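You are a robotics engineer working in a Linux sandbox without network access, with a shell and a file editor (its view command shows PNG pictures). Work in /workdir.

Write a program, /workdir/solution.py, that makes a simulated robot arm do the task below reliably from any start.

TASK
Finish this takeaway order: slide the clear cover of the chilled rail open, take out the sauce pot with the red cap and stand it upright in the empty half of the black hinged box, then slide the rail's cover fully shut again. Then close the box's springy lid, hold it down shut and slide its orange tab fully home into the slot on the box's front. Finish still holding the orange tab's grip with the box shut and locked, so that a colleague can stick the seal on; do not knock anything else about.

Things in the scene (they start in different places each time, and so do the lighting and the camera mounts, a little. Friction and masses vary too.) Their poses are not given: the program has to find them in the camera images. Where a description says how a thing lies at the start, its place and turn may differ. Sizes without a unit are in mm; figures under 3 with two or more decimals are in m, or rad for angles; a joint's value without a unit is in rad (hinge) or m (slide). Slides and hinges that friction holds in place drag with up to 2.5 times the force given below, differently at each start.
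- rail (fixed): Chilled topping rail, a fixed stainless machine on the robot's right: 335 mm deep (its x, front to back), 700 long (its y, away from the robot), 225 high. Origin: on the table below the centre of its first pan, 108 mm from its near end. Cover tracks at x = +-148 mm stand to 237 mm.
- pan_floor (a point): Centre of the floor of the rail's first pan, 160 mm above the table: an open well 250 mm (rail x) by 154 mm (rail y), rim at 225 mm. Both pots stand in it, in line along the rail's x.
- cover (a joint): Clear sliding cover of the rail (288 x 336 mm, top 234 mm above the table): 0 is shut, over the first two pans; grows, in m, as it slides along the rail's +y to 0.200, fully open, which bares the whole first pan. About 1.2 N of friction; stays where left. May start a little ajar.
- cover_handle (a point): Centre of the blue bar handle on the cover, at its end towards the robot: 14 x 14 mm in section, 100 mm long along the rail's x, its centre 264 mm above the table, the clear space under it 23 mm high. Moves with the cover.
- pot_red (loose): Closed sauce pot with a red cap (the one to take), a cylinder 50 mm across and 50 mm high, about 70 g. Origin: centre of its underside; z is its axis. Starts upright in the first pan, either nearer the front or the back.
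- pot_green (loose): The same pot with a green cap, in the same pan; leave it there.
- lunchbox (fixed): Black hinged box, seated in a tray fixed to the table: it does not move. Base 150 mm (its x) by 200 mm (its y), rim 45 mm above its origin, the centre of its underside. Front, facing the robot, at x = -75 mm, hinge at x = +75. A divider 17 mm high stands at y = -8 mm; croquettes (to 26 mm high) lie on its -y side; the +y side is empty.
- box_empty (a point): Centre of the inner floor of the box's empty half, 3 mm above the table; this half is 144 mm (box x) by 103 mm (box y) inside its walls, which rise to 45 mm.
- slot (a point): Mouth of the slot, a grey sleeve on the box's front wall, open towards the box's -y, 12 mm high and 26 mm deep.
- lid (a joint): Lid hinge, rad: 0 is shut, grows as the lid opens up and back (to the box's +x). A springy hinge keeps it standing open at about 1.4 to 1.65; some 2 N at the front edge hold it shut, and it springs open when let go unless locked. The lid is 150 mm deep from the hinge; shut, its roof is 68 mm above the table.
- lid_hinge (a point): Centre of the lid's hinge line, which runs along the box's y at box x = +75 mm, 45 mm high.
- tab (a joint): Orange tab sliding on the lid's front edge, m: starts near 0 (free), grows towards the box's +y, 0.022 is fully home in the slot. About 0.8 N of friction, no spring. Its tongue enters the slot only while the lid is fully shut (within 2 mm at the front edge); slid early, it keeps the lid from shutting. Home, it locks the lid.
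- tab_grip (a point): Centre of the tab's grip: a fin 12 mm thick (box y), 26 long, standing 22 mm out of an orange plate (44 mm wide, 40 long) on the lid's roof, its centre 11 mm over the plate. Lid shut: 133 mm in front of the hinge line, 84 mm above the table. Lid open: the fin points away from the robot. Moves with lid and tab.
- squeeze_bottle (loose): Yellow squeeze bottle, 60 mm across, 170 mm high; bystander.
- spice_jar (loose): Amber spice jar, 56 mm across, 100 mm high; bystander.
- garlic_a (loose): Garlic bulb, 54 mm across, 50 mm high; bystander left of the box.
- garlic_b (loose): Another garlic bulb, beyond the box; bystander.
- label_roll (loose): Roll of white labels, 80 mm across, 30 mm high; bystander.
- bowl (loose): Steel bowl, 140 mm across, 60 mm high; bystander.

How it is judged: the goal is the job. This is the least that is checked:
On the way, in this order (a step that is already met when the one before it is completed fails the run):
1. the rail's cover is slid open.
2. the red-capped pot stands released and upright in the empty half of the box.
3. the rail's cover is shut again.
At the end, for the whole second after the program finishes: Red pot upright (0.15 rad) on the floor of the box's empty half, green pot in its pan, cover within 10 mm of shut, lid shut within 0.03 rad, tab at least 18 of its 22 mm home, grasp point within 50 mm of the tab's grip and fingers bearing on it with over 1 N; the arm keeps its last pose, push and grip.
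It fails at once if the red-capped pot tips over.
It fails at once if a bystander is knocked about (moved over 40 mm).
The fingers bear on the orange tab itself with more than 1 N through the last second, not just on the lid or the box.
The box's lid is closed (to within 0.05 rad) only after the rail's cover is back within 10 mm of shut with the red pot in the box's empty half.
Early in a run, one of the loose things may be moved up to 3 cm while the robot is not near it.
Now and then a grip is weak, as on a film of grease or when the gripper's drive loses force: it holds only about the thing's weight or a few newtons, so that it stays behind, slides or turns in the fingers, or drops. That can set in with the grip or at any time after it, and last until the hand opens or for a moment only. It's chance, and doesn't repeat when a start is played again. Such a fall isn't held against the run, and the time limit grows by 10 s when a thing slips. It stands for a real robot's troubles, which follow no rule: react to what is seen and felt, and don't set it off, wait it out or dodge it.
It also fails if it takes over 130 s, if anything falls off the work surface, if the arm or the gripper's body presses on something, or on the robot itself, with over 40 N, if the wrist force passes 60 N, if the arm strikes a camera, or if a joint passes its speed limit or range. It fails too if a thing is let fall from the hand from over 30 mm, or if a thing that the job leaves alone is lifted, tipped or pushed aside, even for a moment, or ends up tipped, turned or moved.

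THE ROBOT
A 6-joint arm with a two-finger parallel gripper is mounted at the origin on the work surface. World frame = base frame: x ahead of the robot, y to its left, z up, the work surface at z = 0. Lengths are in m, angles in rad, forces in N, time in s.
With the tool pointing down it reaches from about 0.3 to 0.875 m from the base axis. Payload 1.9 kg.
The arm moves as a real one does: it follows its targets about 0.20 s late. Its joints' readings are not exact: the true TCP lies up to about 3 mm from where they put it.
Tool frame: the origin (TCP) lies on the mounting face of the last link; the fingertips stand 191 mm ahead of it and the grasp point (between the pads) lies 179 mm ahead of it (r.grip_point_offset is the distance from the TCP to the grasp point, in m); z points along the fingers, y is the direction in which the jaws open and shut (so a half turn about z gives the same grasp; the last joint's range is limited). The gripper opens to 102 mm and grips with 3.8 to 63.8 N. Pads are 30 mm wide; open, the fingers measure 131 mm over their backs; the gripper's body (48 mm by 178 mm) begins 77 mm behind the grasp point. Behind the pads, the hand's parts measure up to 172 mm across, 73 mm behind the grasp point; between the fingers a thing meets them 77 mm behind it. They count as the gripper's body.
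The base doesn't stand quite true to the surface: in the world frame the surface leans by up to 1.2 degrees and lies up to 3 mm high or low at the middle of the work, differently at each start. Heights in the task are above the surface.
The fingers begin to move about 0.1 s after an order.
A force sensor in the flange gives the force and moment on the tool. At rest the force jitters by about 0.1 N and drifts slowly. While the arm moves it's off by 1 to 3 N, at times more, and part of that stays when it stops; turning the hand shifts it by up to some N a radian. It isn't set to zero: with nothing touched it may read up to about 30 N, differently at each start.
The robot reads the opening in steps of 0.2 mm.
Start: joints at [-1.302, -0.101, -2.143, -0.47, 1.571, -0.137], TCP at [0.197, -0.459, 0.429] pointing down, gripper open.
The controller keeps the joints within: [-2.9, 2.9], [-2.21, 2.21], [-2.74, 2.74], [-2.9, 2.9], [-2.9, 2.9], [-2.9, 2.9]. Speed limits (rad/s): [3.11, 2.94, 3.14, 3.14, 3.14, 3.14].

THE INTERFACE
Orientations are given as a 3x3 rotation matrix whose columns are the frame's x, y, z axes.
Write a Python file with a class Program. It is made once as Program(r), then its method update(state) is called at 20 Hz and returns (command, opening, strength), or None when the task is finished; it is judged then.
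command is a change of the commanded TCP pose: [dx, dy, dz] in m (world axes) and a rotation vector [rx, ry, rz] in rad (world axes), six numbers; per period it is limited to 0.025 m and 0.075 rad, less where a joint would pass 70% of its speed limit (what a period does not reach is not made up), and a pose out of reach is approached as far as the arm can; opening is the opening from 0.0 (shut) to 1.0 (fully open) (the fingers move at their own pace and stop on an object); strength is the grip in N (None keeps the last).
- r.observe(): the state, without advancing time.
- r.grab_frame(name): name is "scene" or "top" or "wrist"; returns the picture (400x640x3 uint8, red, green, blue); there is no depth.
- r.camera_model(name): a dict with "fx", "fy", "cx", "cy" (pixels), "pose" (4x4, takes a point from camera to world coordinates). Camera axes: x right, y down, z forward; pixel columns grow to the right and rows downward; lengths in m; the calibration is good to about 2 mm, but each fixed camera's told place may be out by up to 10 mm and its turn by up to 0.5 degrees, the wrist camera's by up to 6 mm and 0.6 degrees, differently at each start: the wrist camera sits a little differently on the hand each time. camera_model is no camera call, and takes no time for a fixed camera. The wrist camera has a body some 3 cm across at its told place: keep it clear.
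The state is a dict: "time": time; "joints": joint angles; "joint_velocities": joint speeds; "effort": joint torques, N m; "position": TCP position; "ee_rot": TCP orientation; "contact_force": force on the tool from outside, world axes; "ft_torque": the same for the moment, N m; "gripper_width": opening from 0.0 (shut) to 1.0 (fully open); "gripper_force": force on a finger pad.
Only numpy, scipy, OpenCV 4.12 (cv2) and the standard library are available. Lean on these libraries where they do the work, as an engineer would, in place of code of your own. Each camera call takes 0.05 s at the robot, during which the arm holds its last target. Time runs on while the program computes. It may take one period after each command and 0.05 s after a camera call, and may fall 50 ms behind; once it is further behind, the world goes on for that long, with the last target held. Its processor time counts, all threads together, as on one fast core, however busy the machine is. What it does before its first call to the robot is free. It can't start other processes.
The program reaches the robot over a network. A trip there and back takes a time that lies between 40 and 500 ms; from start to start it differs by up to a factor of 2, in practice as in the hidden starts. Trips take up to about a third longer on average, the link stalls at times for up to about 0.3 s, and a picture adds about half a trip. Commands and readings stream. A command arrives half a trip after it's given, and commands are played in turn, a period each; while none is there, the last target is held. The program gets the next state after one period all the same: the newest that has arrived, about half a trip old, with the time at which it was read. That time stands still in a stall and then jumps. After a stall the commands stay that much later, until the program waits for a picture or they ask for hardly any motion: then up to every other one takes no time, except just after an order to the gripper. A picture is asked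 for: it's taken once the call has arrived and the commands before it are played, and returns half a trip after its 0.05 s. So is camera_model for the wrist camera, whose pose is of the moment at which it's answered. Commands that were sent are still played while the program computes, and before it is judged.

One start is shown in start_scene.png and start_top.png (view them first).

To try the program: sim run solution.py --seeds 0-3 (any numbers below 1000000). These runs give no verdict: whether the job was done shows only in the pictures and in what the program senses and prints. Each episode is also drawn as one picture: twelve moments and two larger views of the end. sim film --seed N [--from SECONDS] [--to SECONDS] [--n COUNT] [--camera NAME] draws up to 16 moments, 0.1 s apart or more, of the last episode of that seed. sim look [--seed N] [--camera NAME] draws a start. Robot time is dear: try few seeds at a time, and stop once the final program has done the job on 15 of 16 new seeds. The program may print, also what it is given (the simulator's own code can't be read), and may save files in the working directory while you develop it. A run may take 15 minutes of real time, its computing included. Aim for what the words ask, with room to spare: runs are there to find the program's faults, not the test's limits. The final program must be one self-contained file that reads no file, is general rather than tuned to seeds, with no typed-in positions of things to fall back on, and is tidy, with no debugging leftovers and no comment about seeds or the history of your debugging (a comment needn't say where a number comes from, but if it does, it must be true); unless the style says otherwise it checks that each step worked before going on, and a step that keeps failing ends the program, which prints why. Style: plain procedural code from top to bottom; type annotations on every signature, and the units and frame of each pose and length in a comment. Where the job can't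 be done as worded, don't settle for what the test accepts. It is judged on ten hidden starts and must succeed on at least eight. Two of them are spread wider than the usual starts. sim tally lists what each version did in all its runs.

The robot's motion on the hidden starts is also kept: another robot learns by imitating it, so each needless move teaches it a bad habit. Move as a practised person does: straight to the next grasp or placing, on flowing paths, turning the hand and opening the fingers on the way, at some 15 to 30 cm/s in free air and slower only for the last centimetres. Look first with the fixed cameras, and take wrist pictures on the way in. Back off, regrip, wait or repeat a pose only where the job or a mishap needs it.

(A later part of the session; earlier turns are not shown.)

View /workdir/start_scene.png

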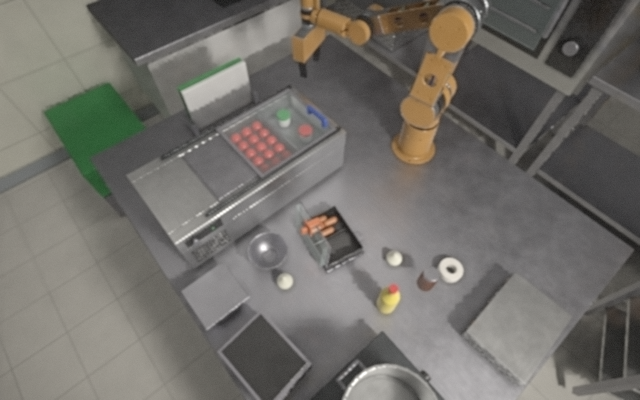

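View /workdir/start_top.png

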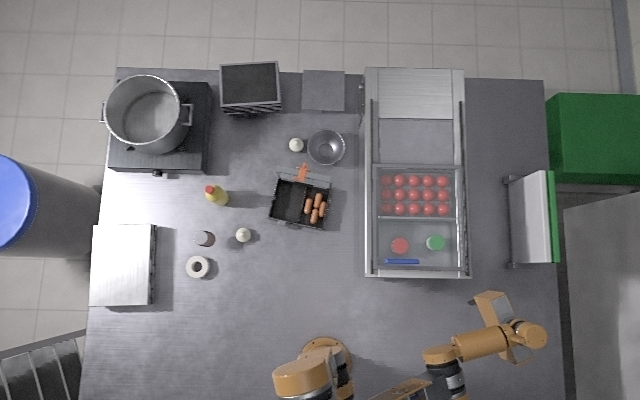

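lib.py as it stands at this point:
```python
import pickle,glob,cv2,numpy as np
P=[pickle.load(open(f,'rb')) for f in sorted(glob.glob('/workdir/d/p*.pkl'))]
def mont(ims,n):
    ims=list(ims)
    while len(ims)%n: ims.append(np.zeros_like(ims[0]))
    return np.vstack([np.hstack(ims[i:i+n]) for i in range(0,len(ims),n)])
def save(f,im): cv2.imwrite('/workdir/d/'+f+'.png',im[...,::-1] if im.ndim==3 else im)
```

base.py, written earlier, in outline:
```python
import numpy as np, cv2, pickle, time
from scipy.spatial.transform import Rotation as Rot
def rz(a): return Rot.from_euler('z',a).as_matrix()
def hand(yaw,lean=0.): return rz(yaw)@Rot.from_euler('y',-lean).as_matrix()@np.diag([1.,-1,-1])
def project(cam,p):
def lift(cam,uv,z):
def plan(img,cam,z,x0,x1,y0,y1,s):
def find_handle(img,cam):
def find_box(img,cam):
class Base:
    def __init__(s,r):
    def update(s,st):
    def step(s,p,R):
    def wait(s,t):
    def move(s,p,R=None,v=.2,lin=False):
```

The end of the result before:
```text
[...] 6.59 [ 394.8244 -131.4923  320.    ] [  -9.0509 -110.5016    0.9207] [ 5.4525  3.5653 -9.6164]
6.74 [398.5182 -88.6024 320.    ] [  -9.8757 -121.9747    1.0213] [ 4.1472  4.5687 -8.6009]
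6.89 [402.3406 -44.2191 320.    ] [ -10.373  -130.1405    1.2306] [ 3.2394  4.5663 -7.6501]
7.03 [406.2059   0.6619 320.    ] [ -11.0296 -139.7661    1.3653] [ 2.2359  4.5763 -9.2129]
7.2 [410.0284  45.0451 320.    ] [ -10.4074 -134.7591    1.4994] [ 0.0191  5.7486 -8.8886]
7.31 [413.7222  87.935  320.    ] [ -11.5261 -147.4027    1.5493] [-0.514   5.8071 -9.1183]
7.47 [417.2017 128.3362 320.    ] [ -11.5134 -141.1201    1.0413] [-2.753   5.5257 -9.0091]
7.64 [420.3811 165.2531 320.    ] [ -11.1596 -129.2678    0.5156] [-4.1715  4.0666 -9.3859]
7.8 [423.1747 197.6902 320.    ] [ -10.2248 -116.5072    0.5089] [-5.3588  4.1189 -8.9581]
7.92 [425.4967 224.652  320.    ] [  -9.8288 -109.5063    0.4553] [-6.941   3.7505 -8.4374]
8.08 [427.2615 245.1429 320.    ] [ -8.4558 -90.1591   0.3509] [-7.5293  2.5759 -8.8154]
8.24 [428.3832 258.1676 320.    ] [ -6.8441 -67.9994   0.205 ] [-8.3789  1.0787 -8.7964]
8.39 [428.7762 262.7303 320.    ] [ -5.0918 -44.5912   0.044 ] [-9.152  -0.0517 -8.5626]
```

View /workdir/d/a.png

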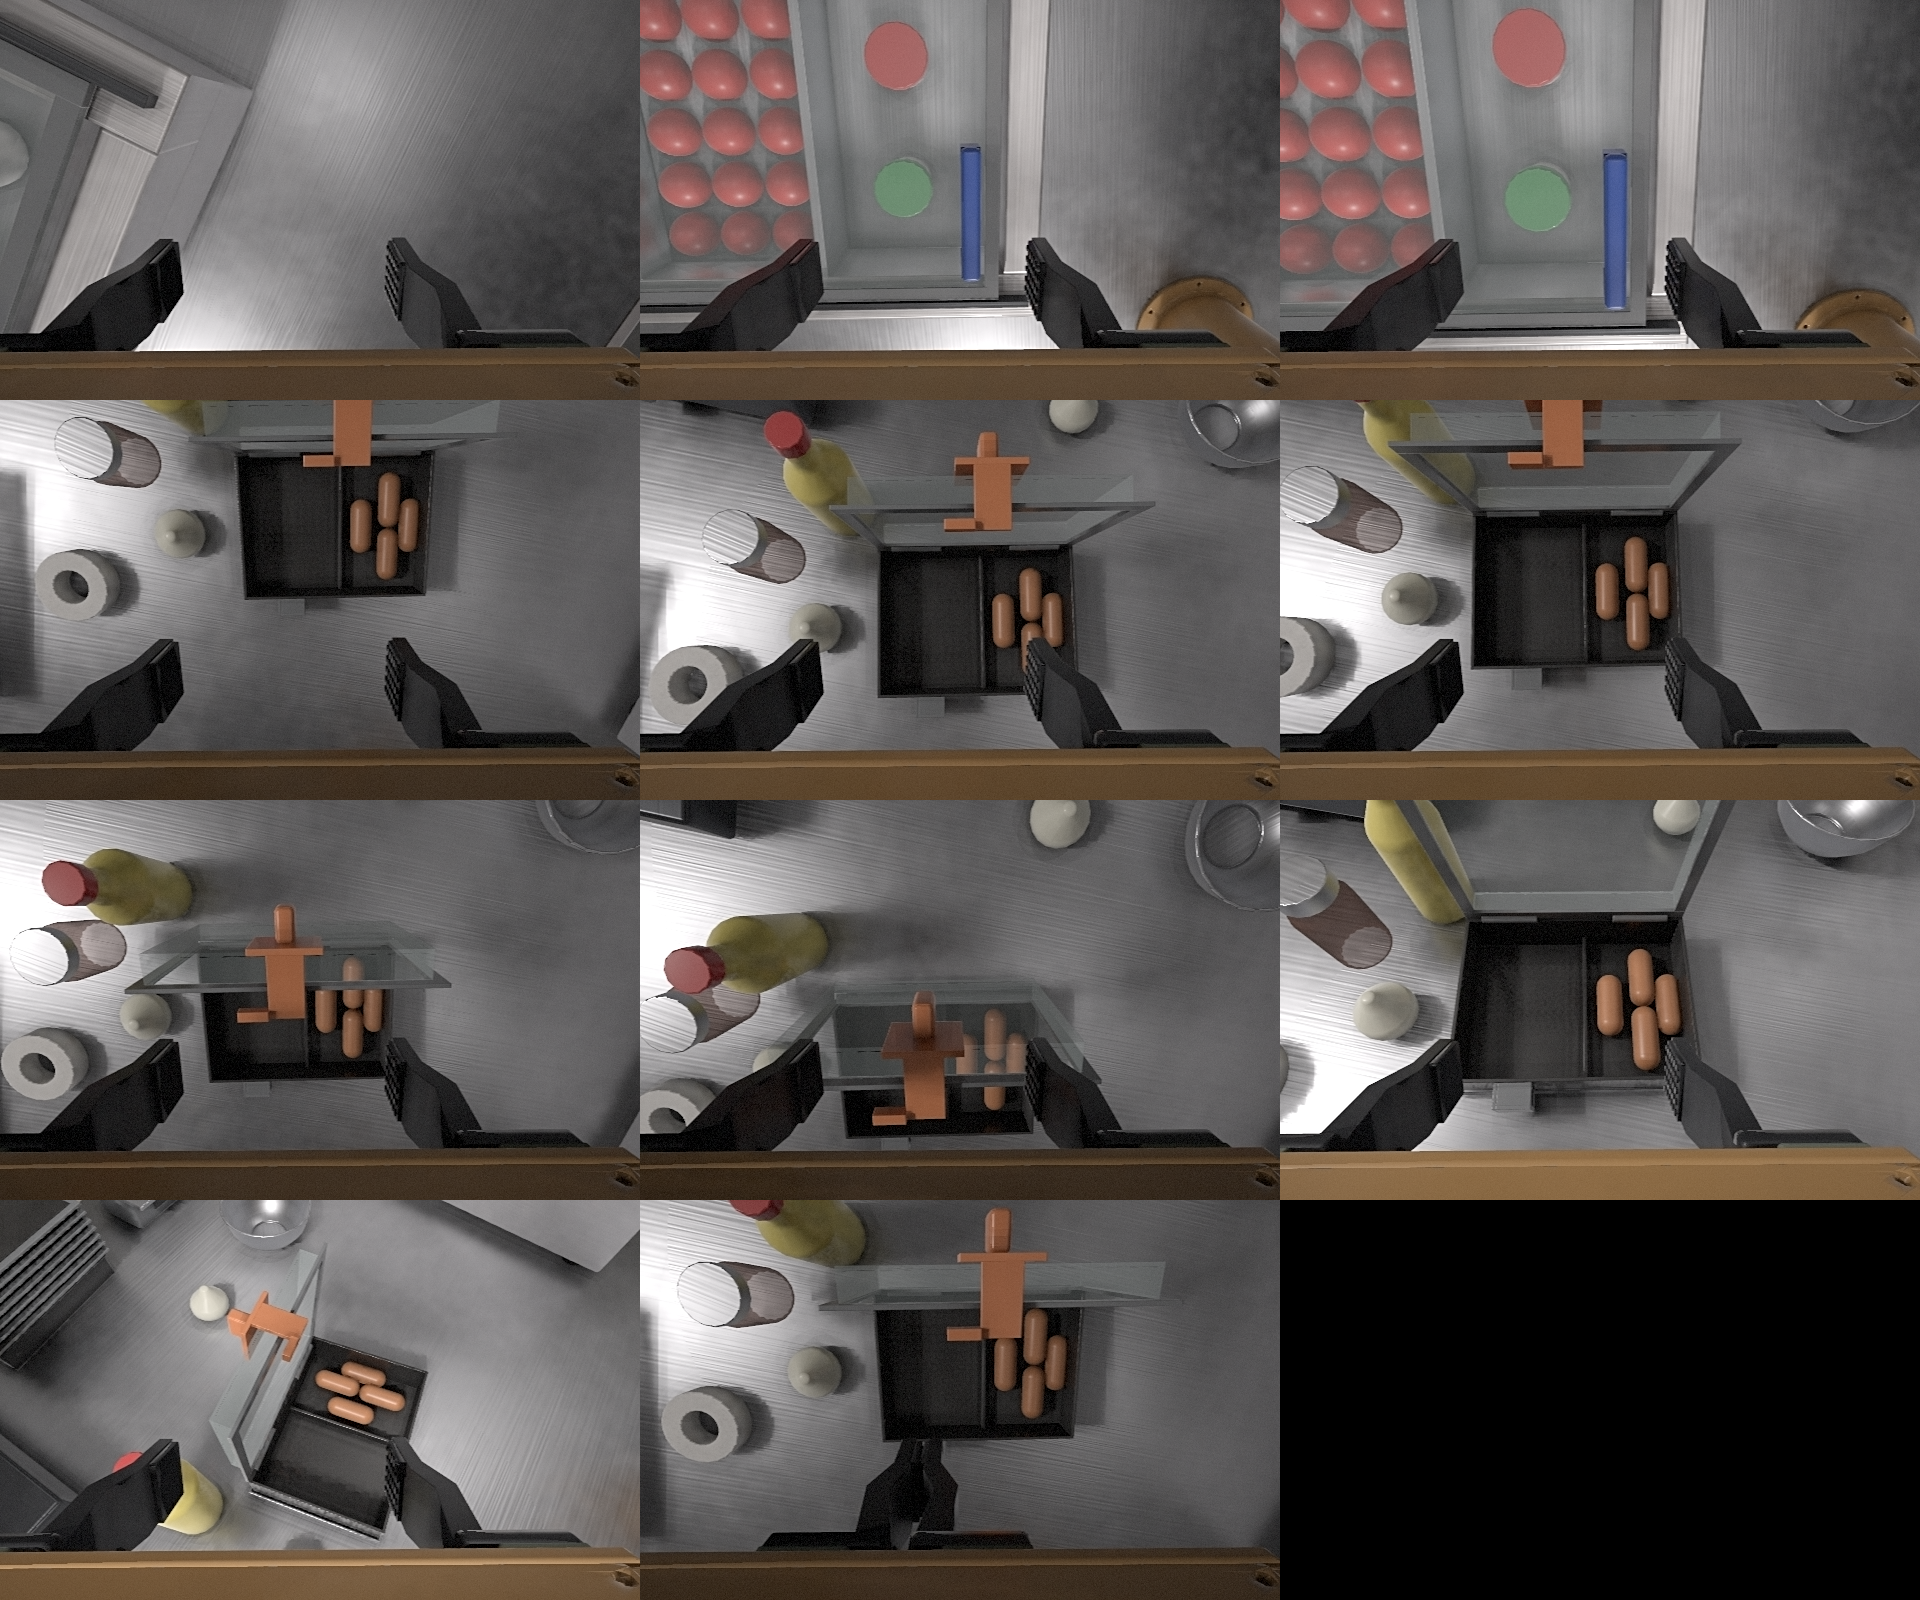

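```bash
cd /workdir; cp $(ls d/e1* | tail -1) d/tour.pkl; python3 -c "
from lib import *;from base import *
log,pics=pickle.load(open('d/tour.pkl','rb'))
W=[p for p in pics if p[0]=='wrist']
g=lambda im:(255*(im/255.)**.6).astype(np.uint8)
up=lambda im,k:cv2.resize(im,None,fx=k,fy=k,interpolation=cv2.INTER_CUBIC)
save('a',mont([up(g(P[i]['wrist'][0][210:360,x:x+130]),5) for i in (2,5) for x in (80,360)],2))
save('b',mont([up(g(W[4][2][20:150,280:410]),5),up(g(W[6][2][95:225,220:350]),5),up(g(W[7][2][190:320,220:350]),5),up(g(W[9][2][55:185,200:330]),5),up(g(W[10][2][5:145,290:430][:130,:130]),5),up(g(W[8][2][210:340,160:290]),5)],3))
save('c',mont([up(g(W[4][2][90:330,200:480]),3.4),up(g(W[5][2][80:320,160:440]),3.4),up(g(W[6][2][90:330,150:430]),3.4),up(g(W[9][2][130:370,200:480]),3.4)],2))
# kinematics
from scipy.optimize import least_squares
S=[l[0] for l in log[::8]];q=np.array([s['joints'] for s in S]);p=np.array([s['position'] for s in S]);R=np.array([s['ee_rot'] for s in S])
print(q.min(0),q.max(0))
def fk(x,q):
    Rr=np.tile(np.eye(3),(len(q),1,1));t=np.zeros((len(q),3))
    for i in range(6):
        a=x[6*i:6*i+3];a=a/np.linalg.norm(a);c=x[6*i+3:6*i+6];Ri=Rot.from_rotvec(q[:,i:i+1]*a).as_matrix()
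        t=t+np.einsum('nij,nj->ni',Rr,c-Ri@c);Rr=Rr@Ri
    return t+Rr@x[36:39],Rr@Rot.from_rotvec(x[39:42]).as_matrix()
def res(x):
    t,Rr=fk(x,q);return np.r_[(t-p).ravel(),.3*(Rr-R).ravel(),1e-5*x]
rng=np.random.default_rng(0);best=None
for k in range(12):
    x=rng.normal(size=42)*.4;x[:6]=[0,0,1,0,0,0];r=least_squares(res,x,max_nfev=80)
    if best is None or r.cost<best.cost:best=r
    if r.cost<1e-6:break
np.set_printoptions(precision=4,suppress=True);x=best.x.reshape(7,6);x[:6,:3]/=np.linalg.norm(x[:6,:3],axis=1)[:,None];print(best.cost,x);np.save('d/kin.npy',x.ravel())
"
```

View /workdir/d/a.png

View /workdir/d/b.png

View /workdir/d/c.png

```text
[-1.30200023 -0.48672467 -2.69876961 -2.43032968  0.8971124  -0.13700568] [ 0.77280908  0.67868623 -1.78136315 -0.1250673   1.57196854  1.8173908 ]
4.418478216832421e-10 [[ 0.      0.      1.     -0.      0.      0.    ]
 [ 0.      1.     -0.      0.     -0.      0.287 ]
 [-0.     -1.      0.      0.     -0.      0.6431]
 [ 0.      1.     -0.      0.      0.      1.0022]
 [ 0.      0.      1.     -0.      0.0683  0.    ]
 [-0.     -1.      0.     -0.      0.      1.2135]
 [-0.      0.0192  1.2135  1.2092 -1.2092  1.2092]]
```

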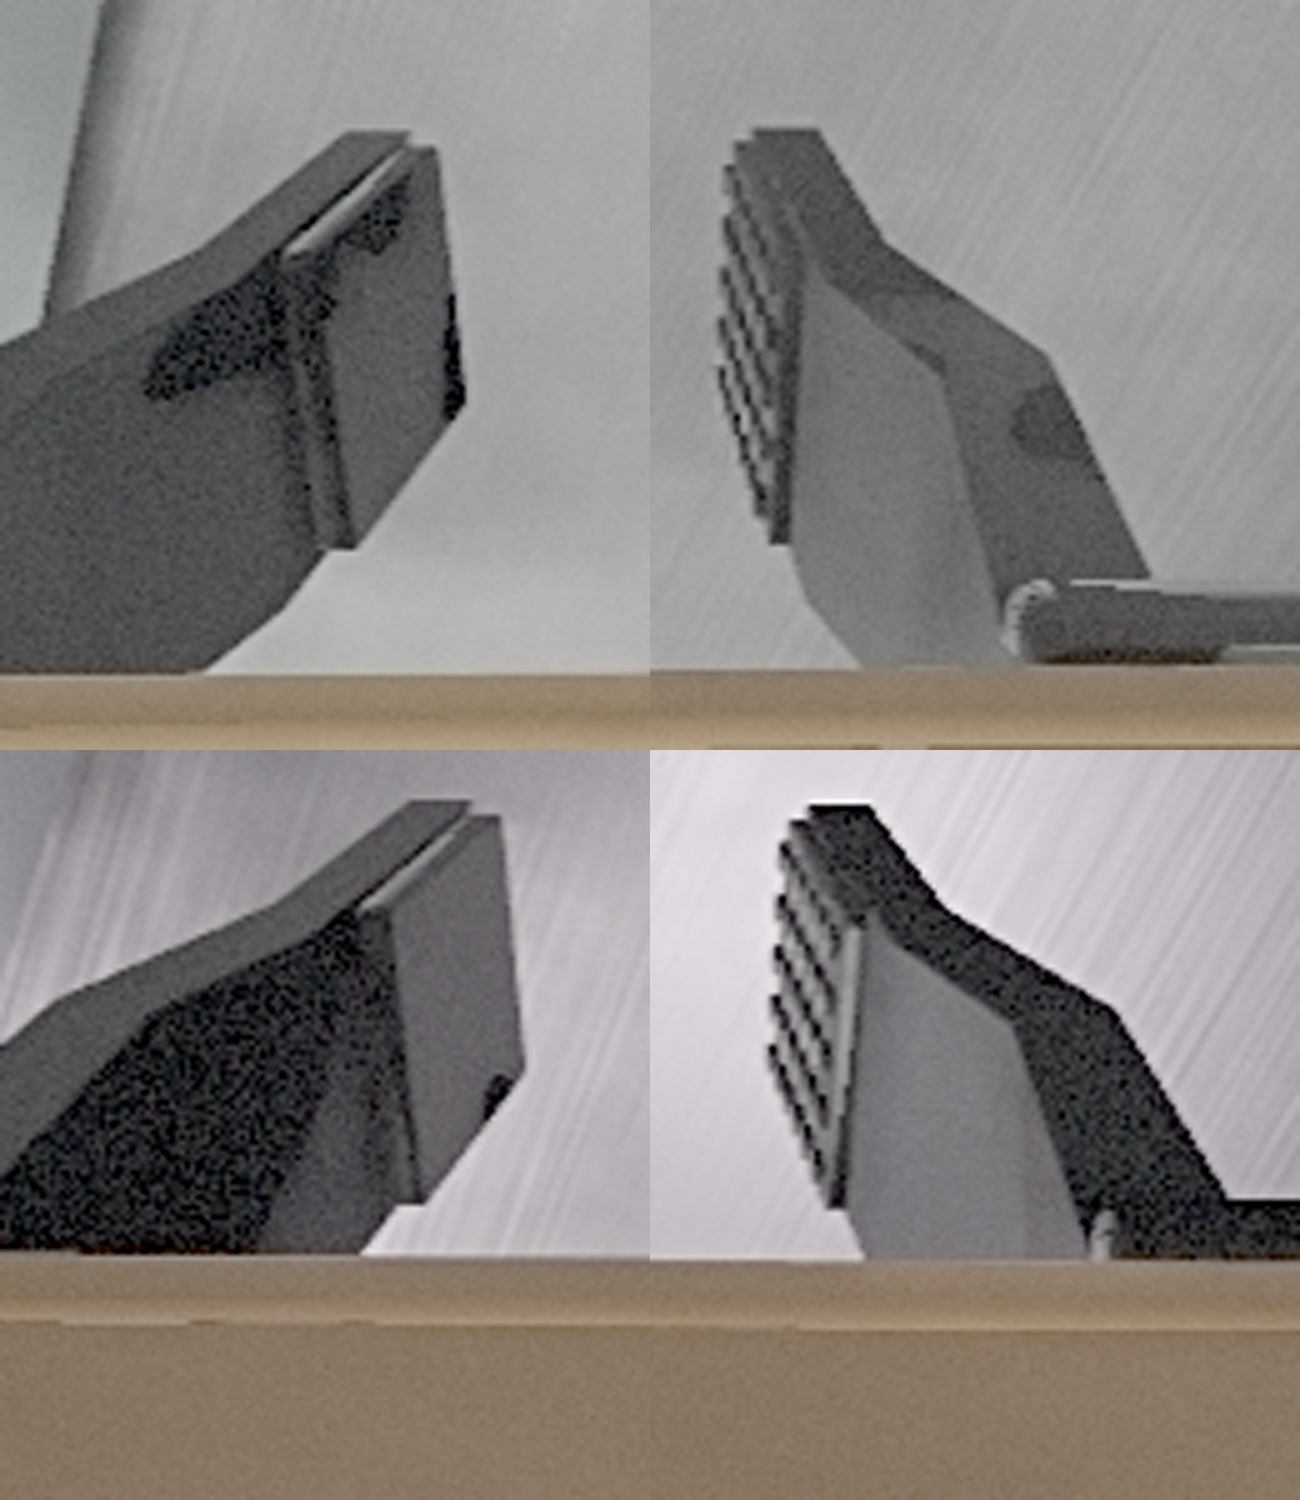

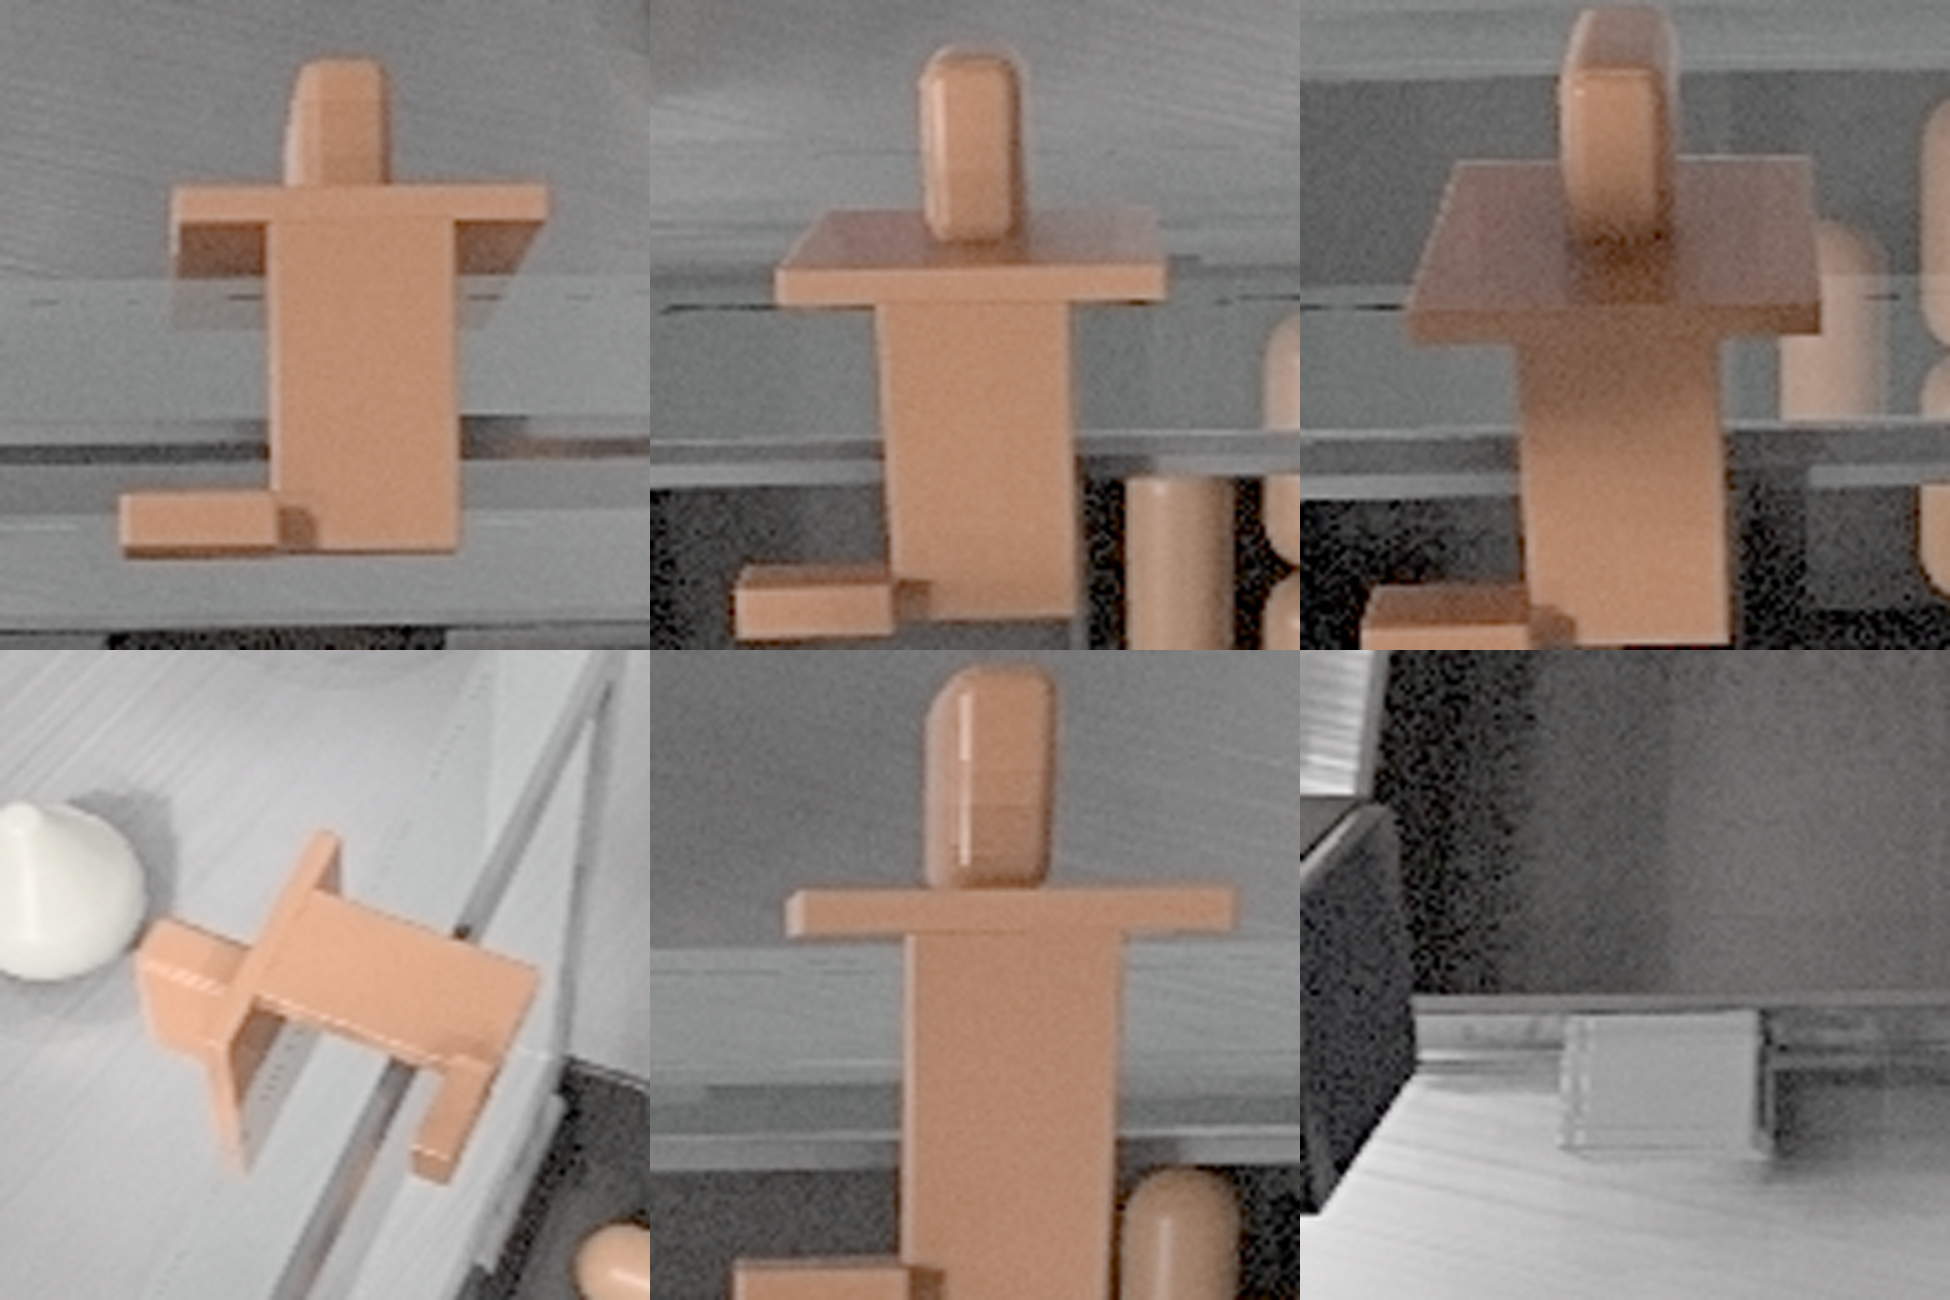

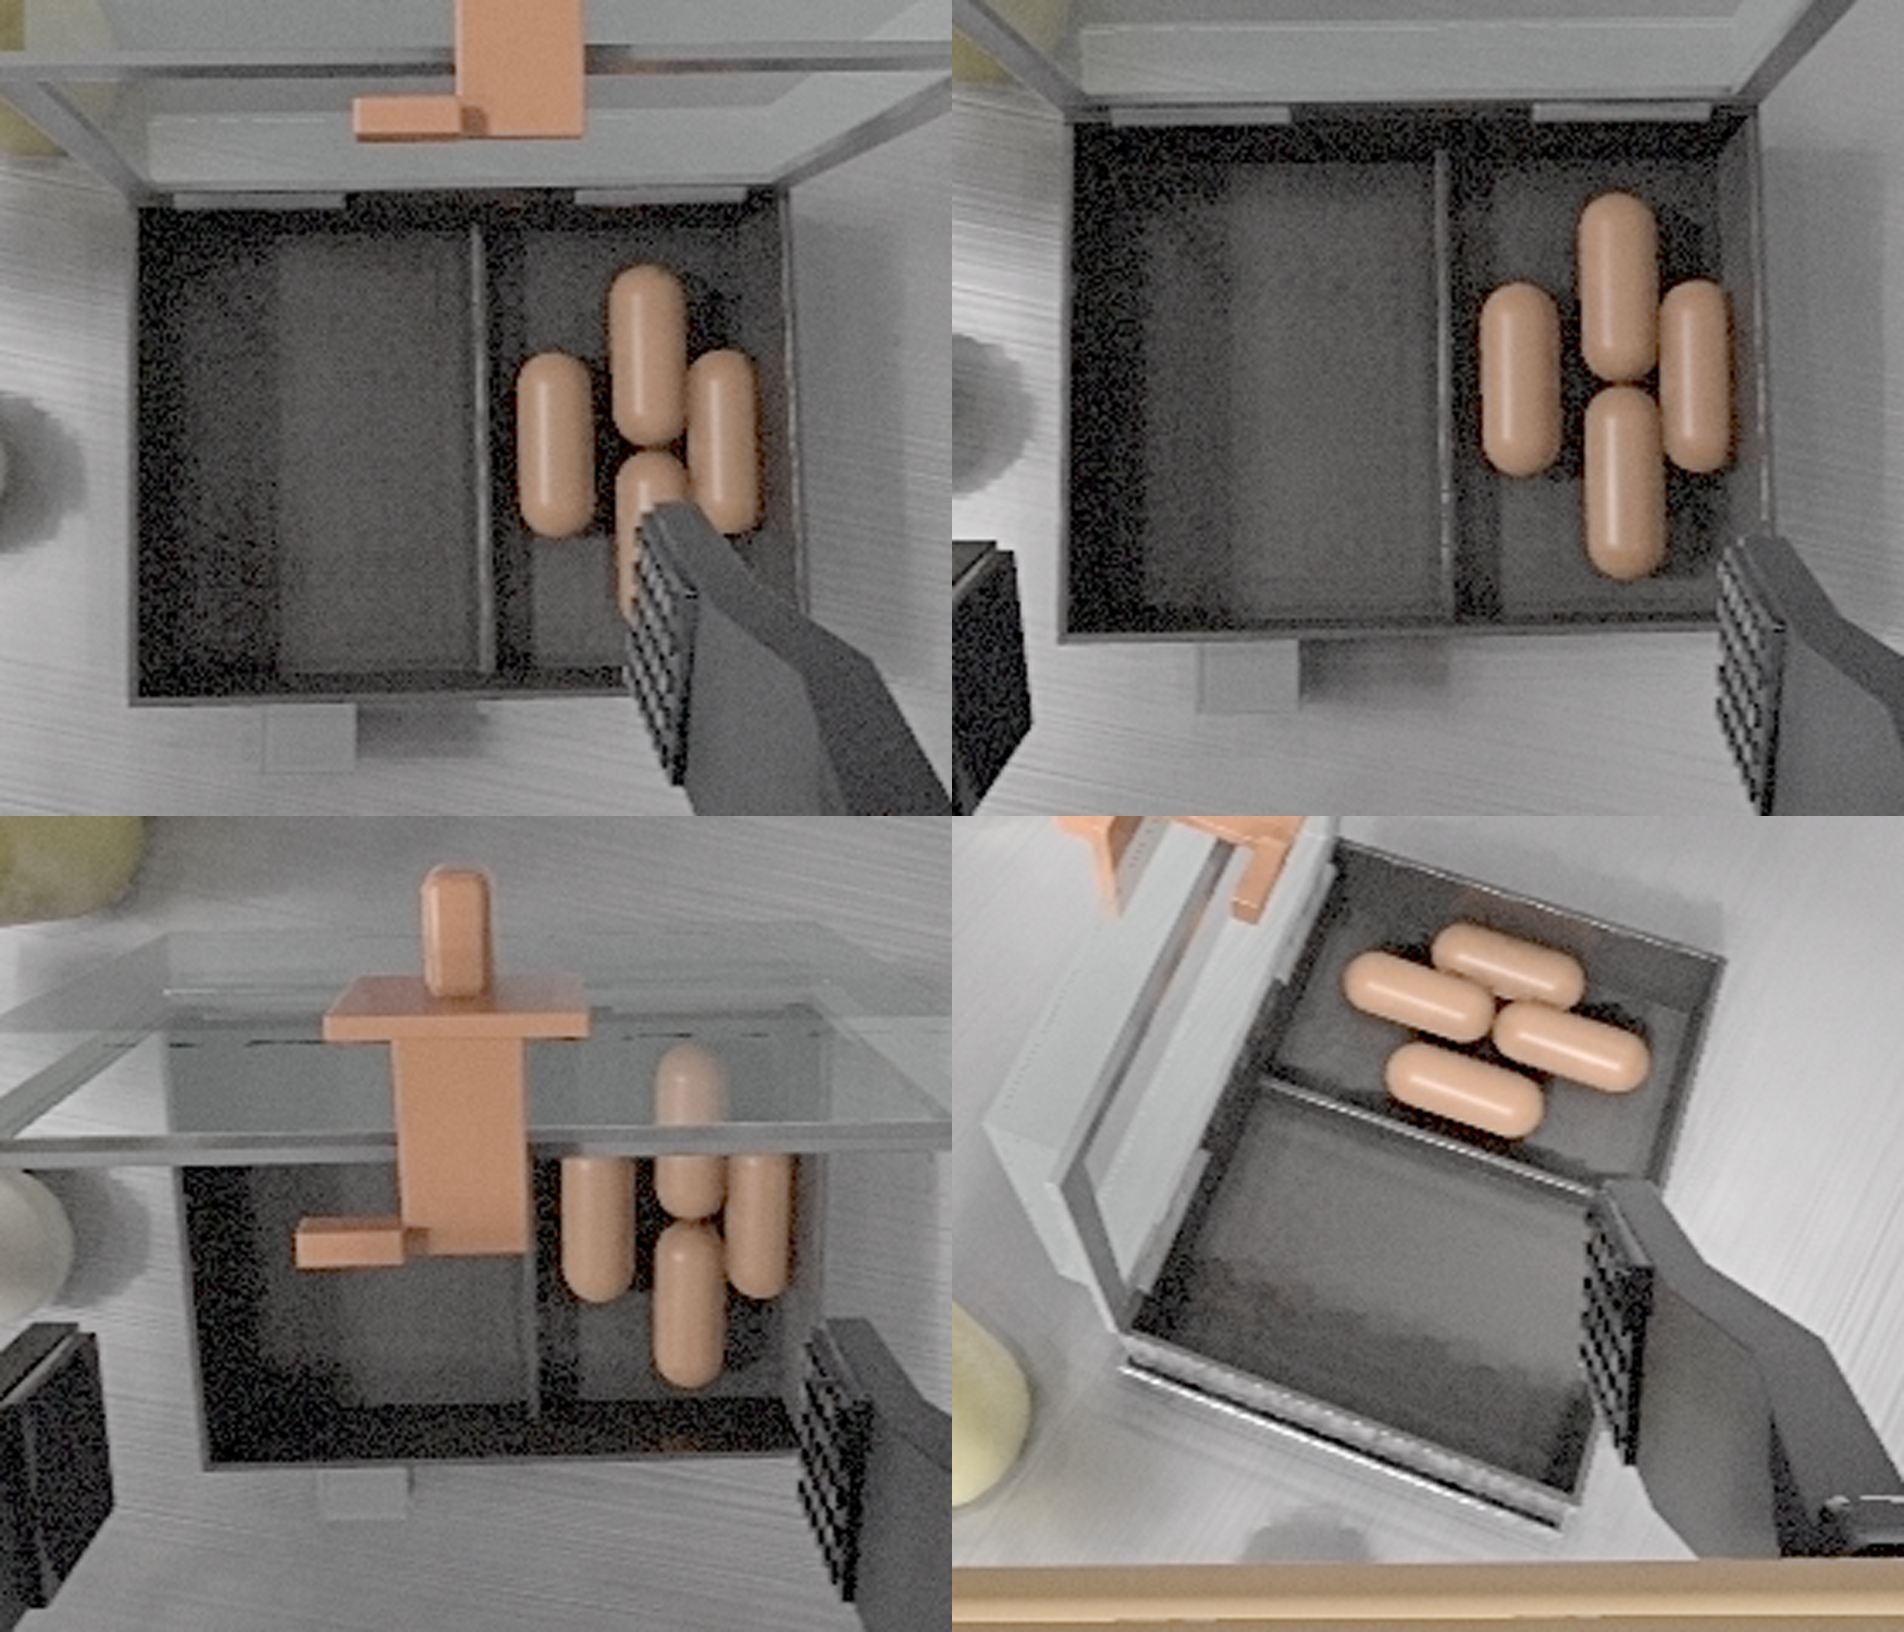

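```bash
cd /workdir; cat > cal.py <<'E'
from lib import *;from base import *
from scipy.optimize import least_squares
np.set_printoptions(precision=2,suppress=True,linewidth=170)
def T_of(st):
    T=np.eye(4);T[:3,:3]=st['ee_rot'];T[:3,3]=st['position'];return T
CAM=dict(P[0]['wrist'][1]);M0=np.linalg.inv(T_of(P[0]['st']))@CAM['pose'];CAM['pose']=M0
def mount(e):
    M=M0.copy();M[:3,3]+=e[:3]/1e3;M[:3,:3]=Rot.from_rotvec(np.radians(e[3:6])).as_matrix()@M0[:3,:3];return M
def samples(seg,n=8):
    u=np.linspace(.15,.85,n)[None,:,None];return (seg[:,:1]*(1-u)+seg[:,1:]*u).reshape(-1,seg.shape[-1])
def normals(seg,n=8):
    d=seg[:,1]-seg[:,0];d/=np.linalg.norm(d,axis=1)[:,None];return np.repeat(np.c_[d[:,1],-d[:,0]],n,0)
def measure(g,pts,nr,rad):
    t=np.arange(-rad-1,rad+1.01,.25);q=(pts[:,None]+t[None,:,None]*nr[:,None]).astype(np.float32)
    pr=cv2.remap(g,q[...,0],q[...,1],cv2.INTER_LINEAR);d=pr[:,8:]-pr[:,:-8];t=t[4:-4]
    m=d.max(1);w=np.clip(d-.7*m[:,None],0,None)*(abs(t[None]-t[d.argmax(1)][:,None])<1.6)
    return (w*t).sum(1)/(w.sum(1)+1e-9),m
def shift(g,pts,nr,rad):
    gx=cv2.Sobel(g,-1,1,0)/8;gy=cv2.Sobel(g,-1,0,1)/8
    s=np.stack(np.meshgrid(np.arange(-rad,rad+1),np.arange(-rad,rad+1)),-1).reshape(-1,2)
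    q=np.clip(np.round(pts[None]+s[:,None]).astype(int),0,[639,399])
    v=np.clip(gx[q[...,1],q[...,0]]*nr[:,0]+gy[q[...,1],q[...,0]]*nr[:,1],-6,6).mean(1);return s[v.argmax()]
def gray(im): return cv2.GaussianBlur(im.astype(np.float32).mean(2),(0,0),.7)
def draw(im,seg,k=3):
    im=cv2.resize((255*(im/255.)**.6).astype(np.uint8),None,fx=k,fy=k,interpolation=cv2.INTER_CUBIC)
    for a,b in ((seg+.5)*k-.5)*16: cv2.line(im,tuple(int(x) for x in a),tuple(int(x) for x in b),(0,255,0),1,cv2.LINE_AA,4)
    return im
def on(cam,uv,ax,val):
    T=cam['pose'];d=T[:3,:3]@[(uv[0]-cam['cx'])/cam['fx'],(uv[1]-cam['cy'])/cam['fy'],1];return T[:3,3]+d*(val-T[ax,3])/d[ax]
E
python3 -c "
from cal import *
for nm,ox,pts in [('L',80,[(410,131),(348,131),(203,247),(0,345),(437,147),(466,402),(354,548)]),('R',360-130,[(752,129),(820,129),(884,242),(1047,355),(1150,578)])]:
  for u,v in pts:
    uv=(ox+u/5-.4,210+v/5-.4);print(nm,uv,on(CAM,uv,0,.015)*1e3,on(CAM,uv,2,.191)*1e3,on(CAM,uv,1,.051*(1 if nm=='R' else -1))*1e3)
print(on(CAM,(320,344),2,.1024))
"
```

```text
L (161.6, 235.79999999999998) [ 15.   -55.6  183.23] [ 12.09 -59.08 191.  ] [ 18.84 -51.   172.97]
L (149.2, 235.79999999999998) [ 15.   -61.55 183.22] [ 12.09 -65.31 191.  ] [ 23.16 -51.   161.44]
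L (120.19999999999999, 259.0) [ 15.   -61.57 156.32] [ -0.53 -81.66 191.  ] [ 23.18 -51.   138.06]
L (79.6, 278.6) [ 15.   -67.44 139.11] [ -11.56 -104.3   191.  ] [ 26.84 -51.   115.98]
L (167.0, 239.0) [ 15.   -51.34 178.97] [ 10.37 -56.55 191.  ] [ 15.3 -51.  178.2]
L (172.79999999999998, 290.0) [ 15.   -30.44 130.79] [-18.11 -56.54 191.  ] [-11.08 -51.   178.23]
L (150.4, 319.20000000000005) [ 15.   -30.5  113.41] [-35.49 -70.33 191.  ] [-10.99 -51.   153.34]
R (380.0, 235.4) [ 15.    49.26 183.84] [ 12.33  50.61 191.  ] [ 11.54  51.   193.09]
R (393.6, 235.4) [ 15.    55.8  183.84] [ 12.33  57.43 191.  ] [ 22.87  51.   162.76]
R (406.40000000000003, 258.0) [ 15.    55.59 157.4 ] [  0.06  64.65 191.  ] [ 22.57  51.   140.36]
R (439.0, 280.6) [ 15.    62.54 137.67] [-12.63  82.42 191.  ] [ 31.05  51.   106.69]
R (459.6, 325.20000000000005) [ 15.    59.57 110.48] [-39.07  95.85 191.  ] [27.77 51.   91.45]
[0.01 0.02 0.1 ]
```

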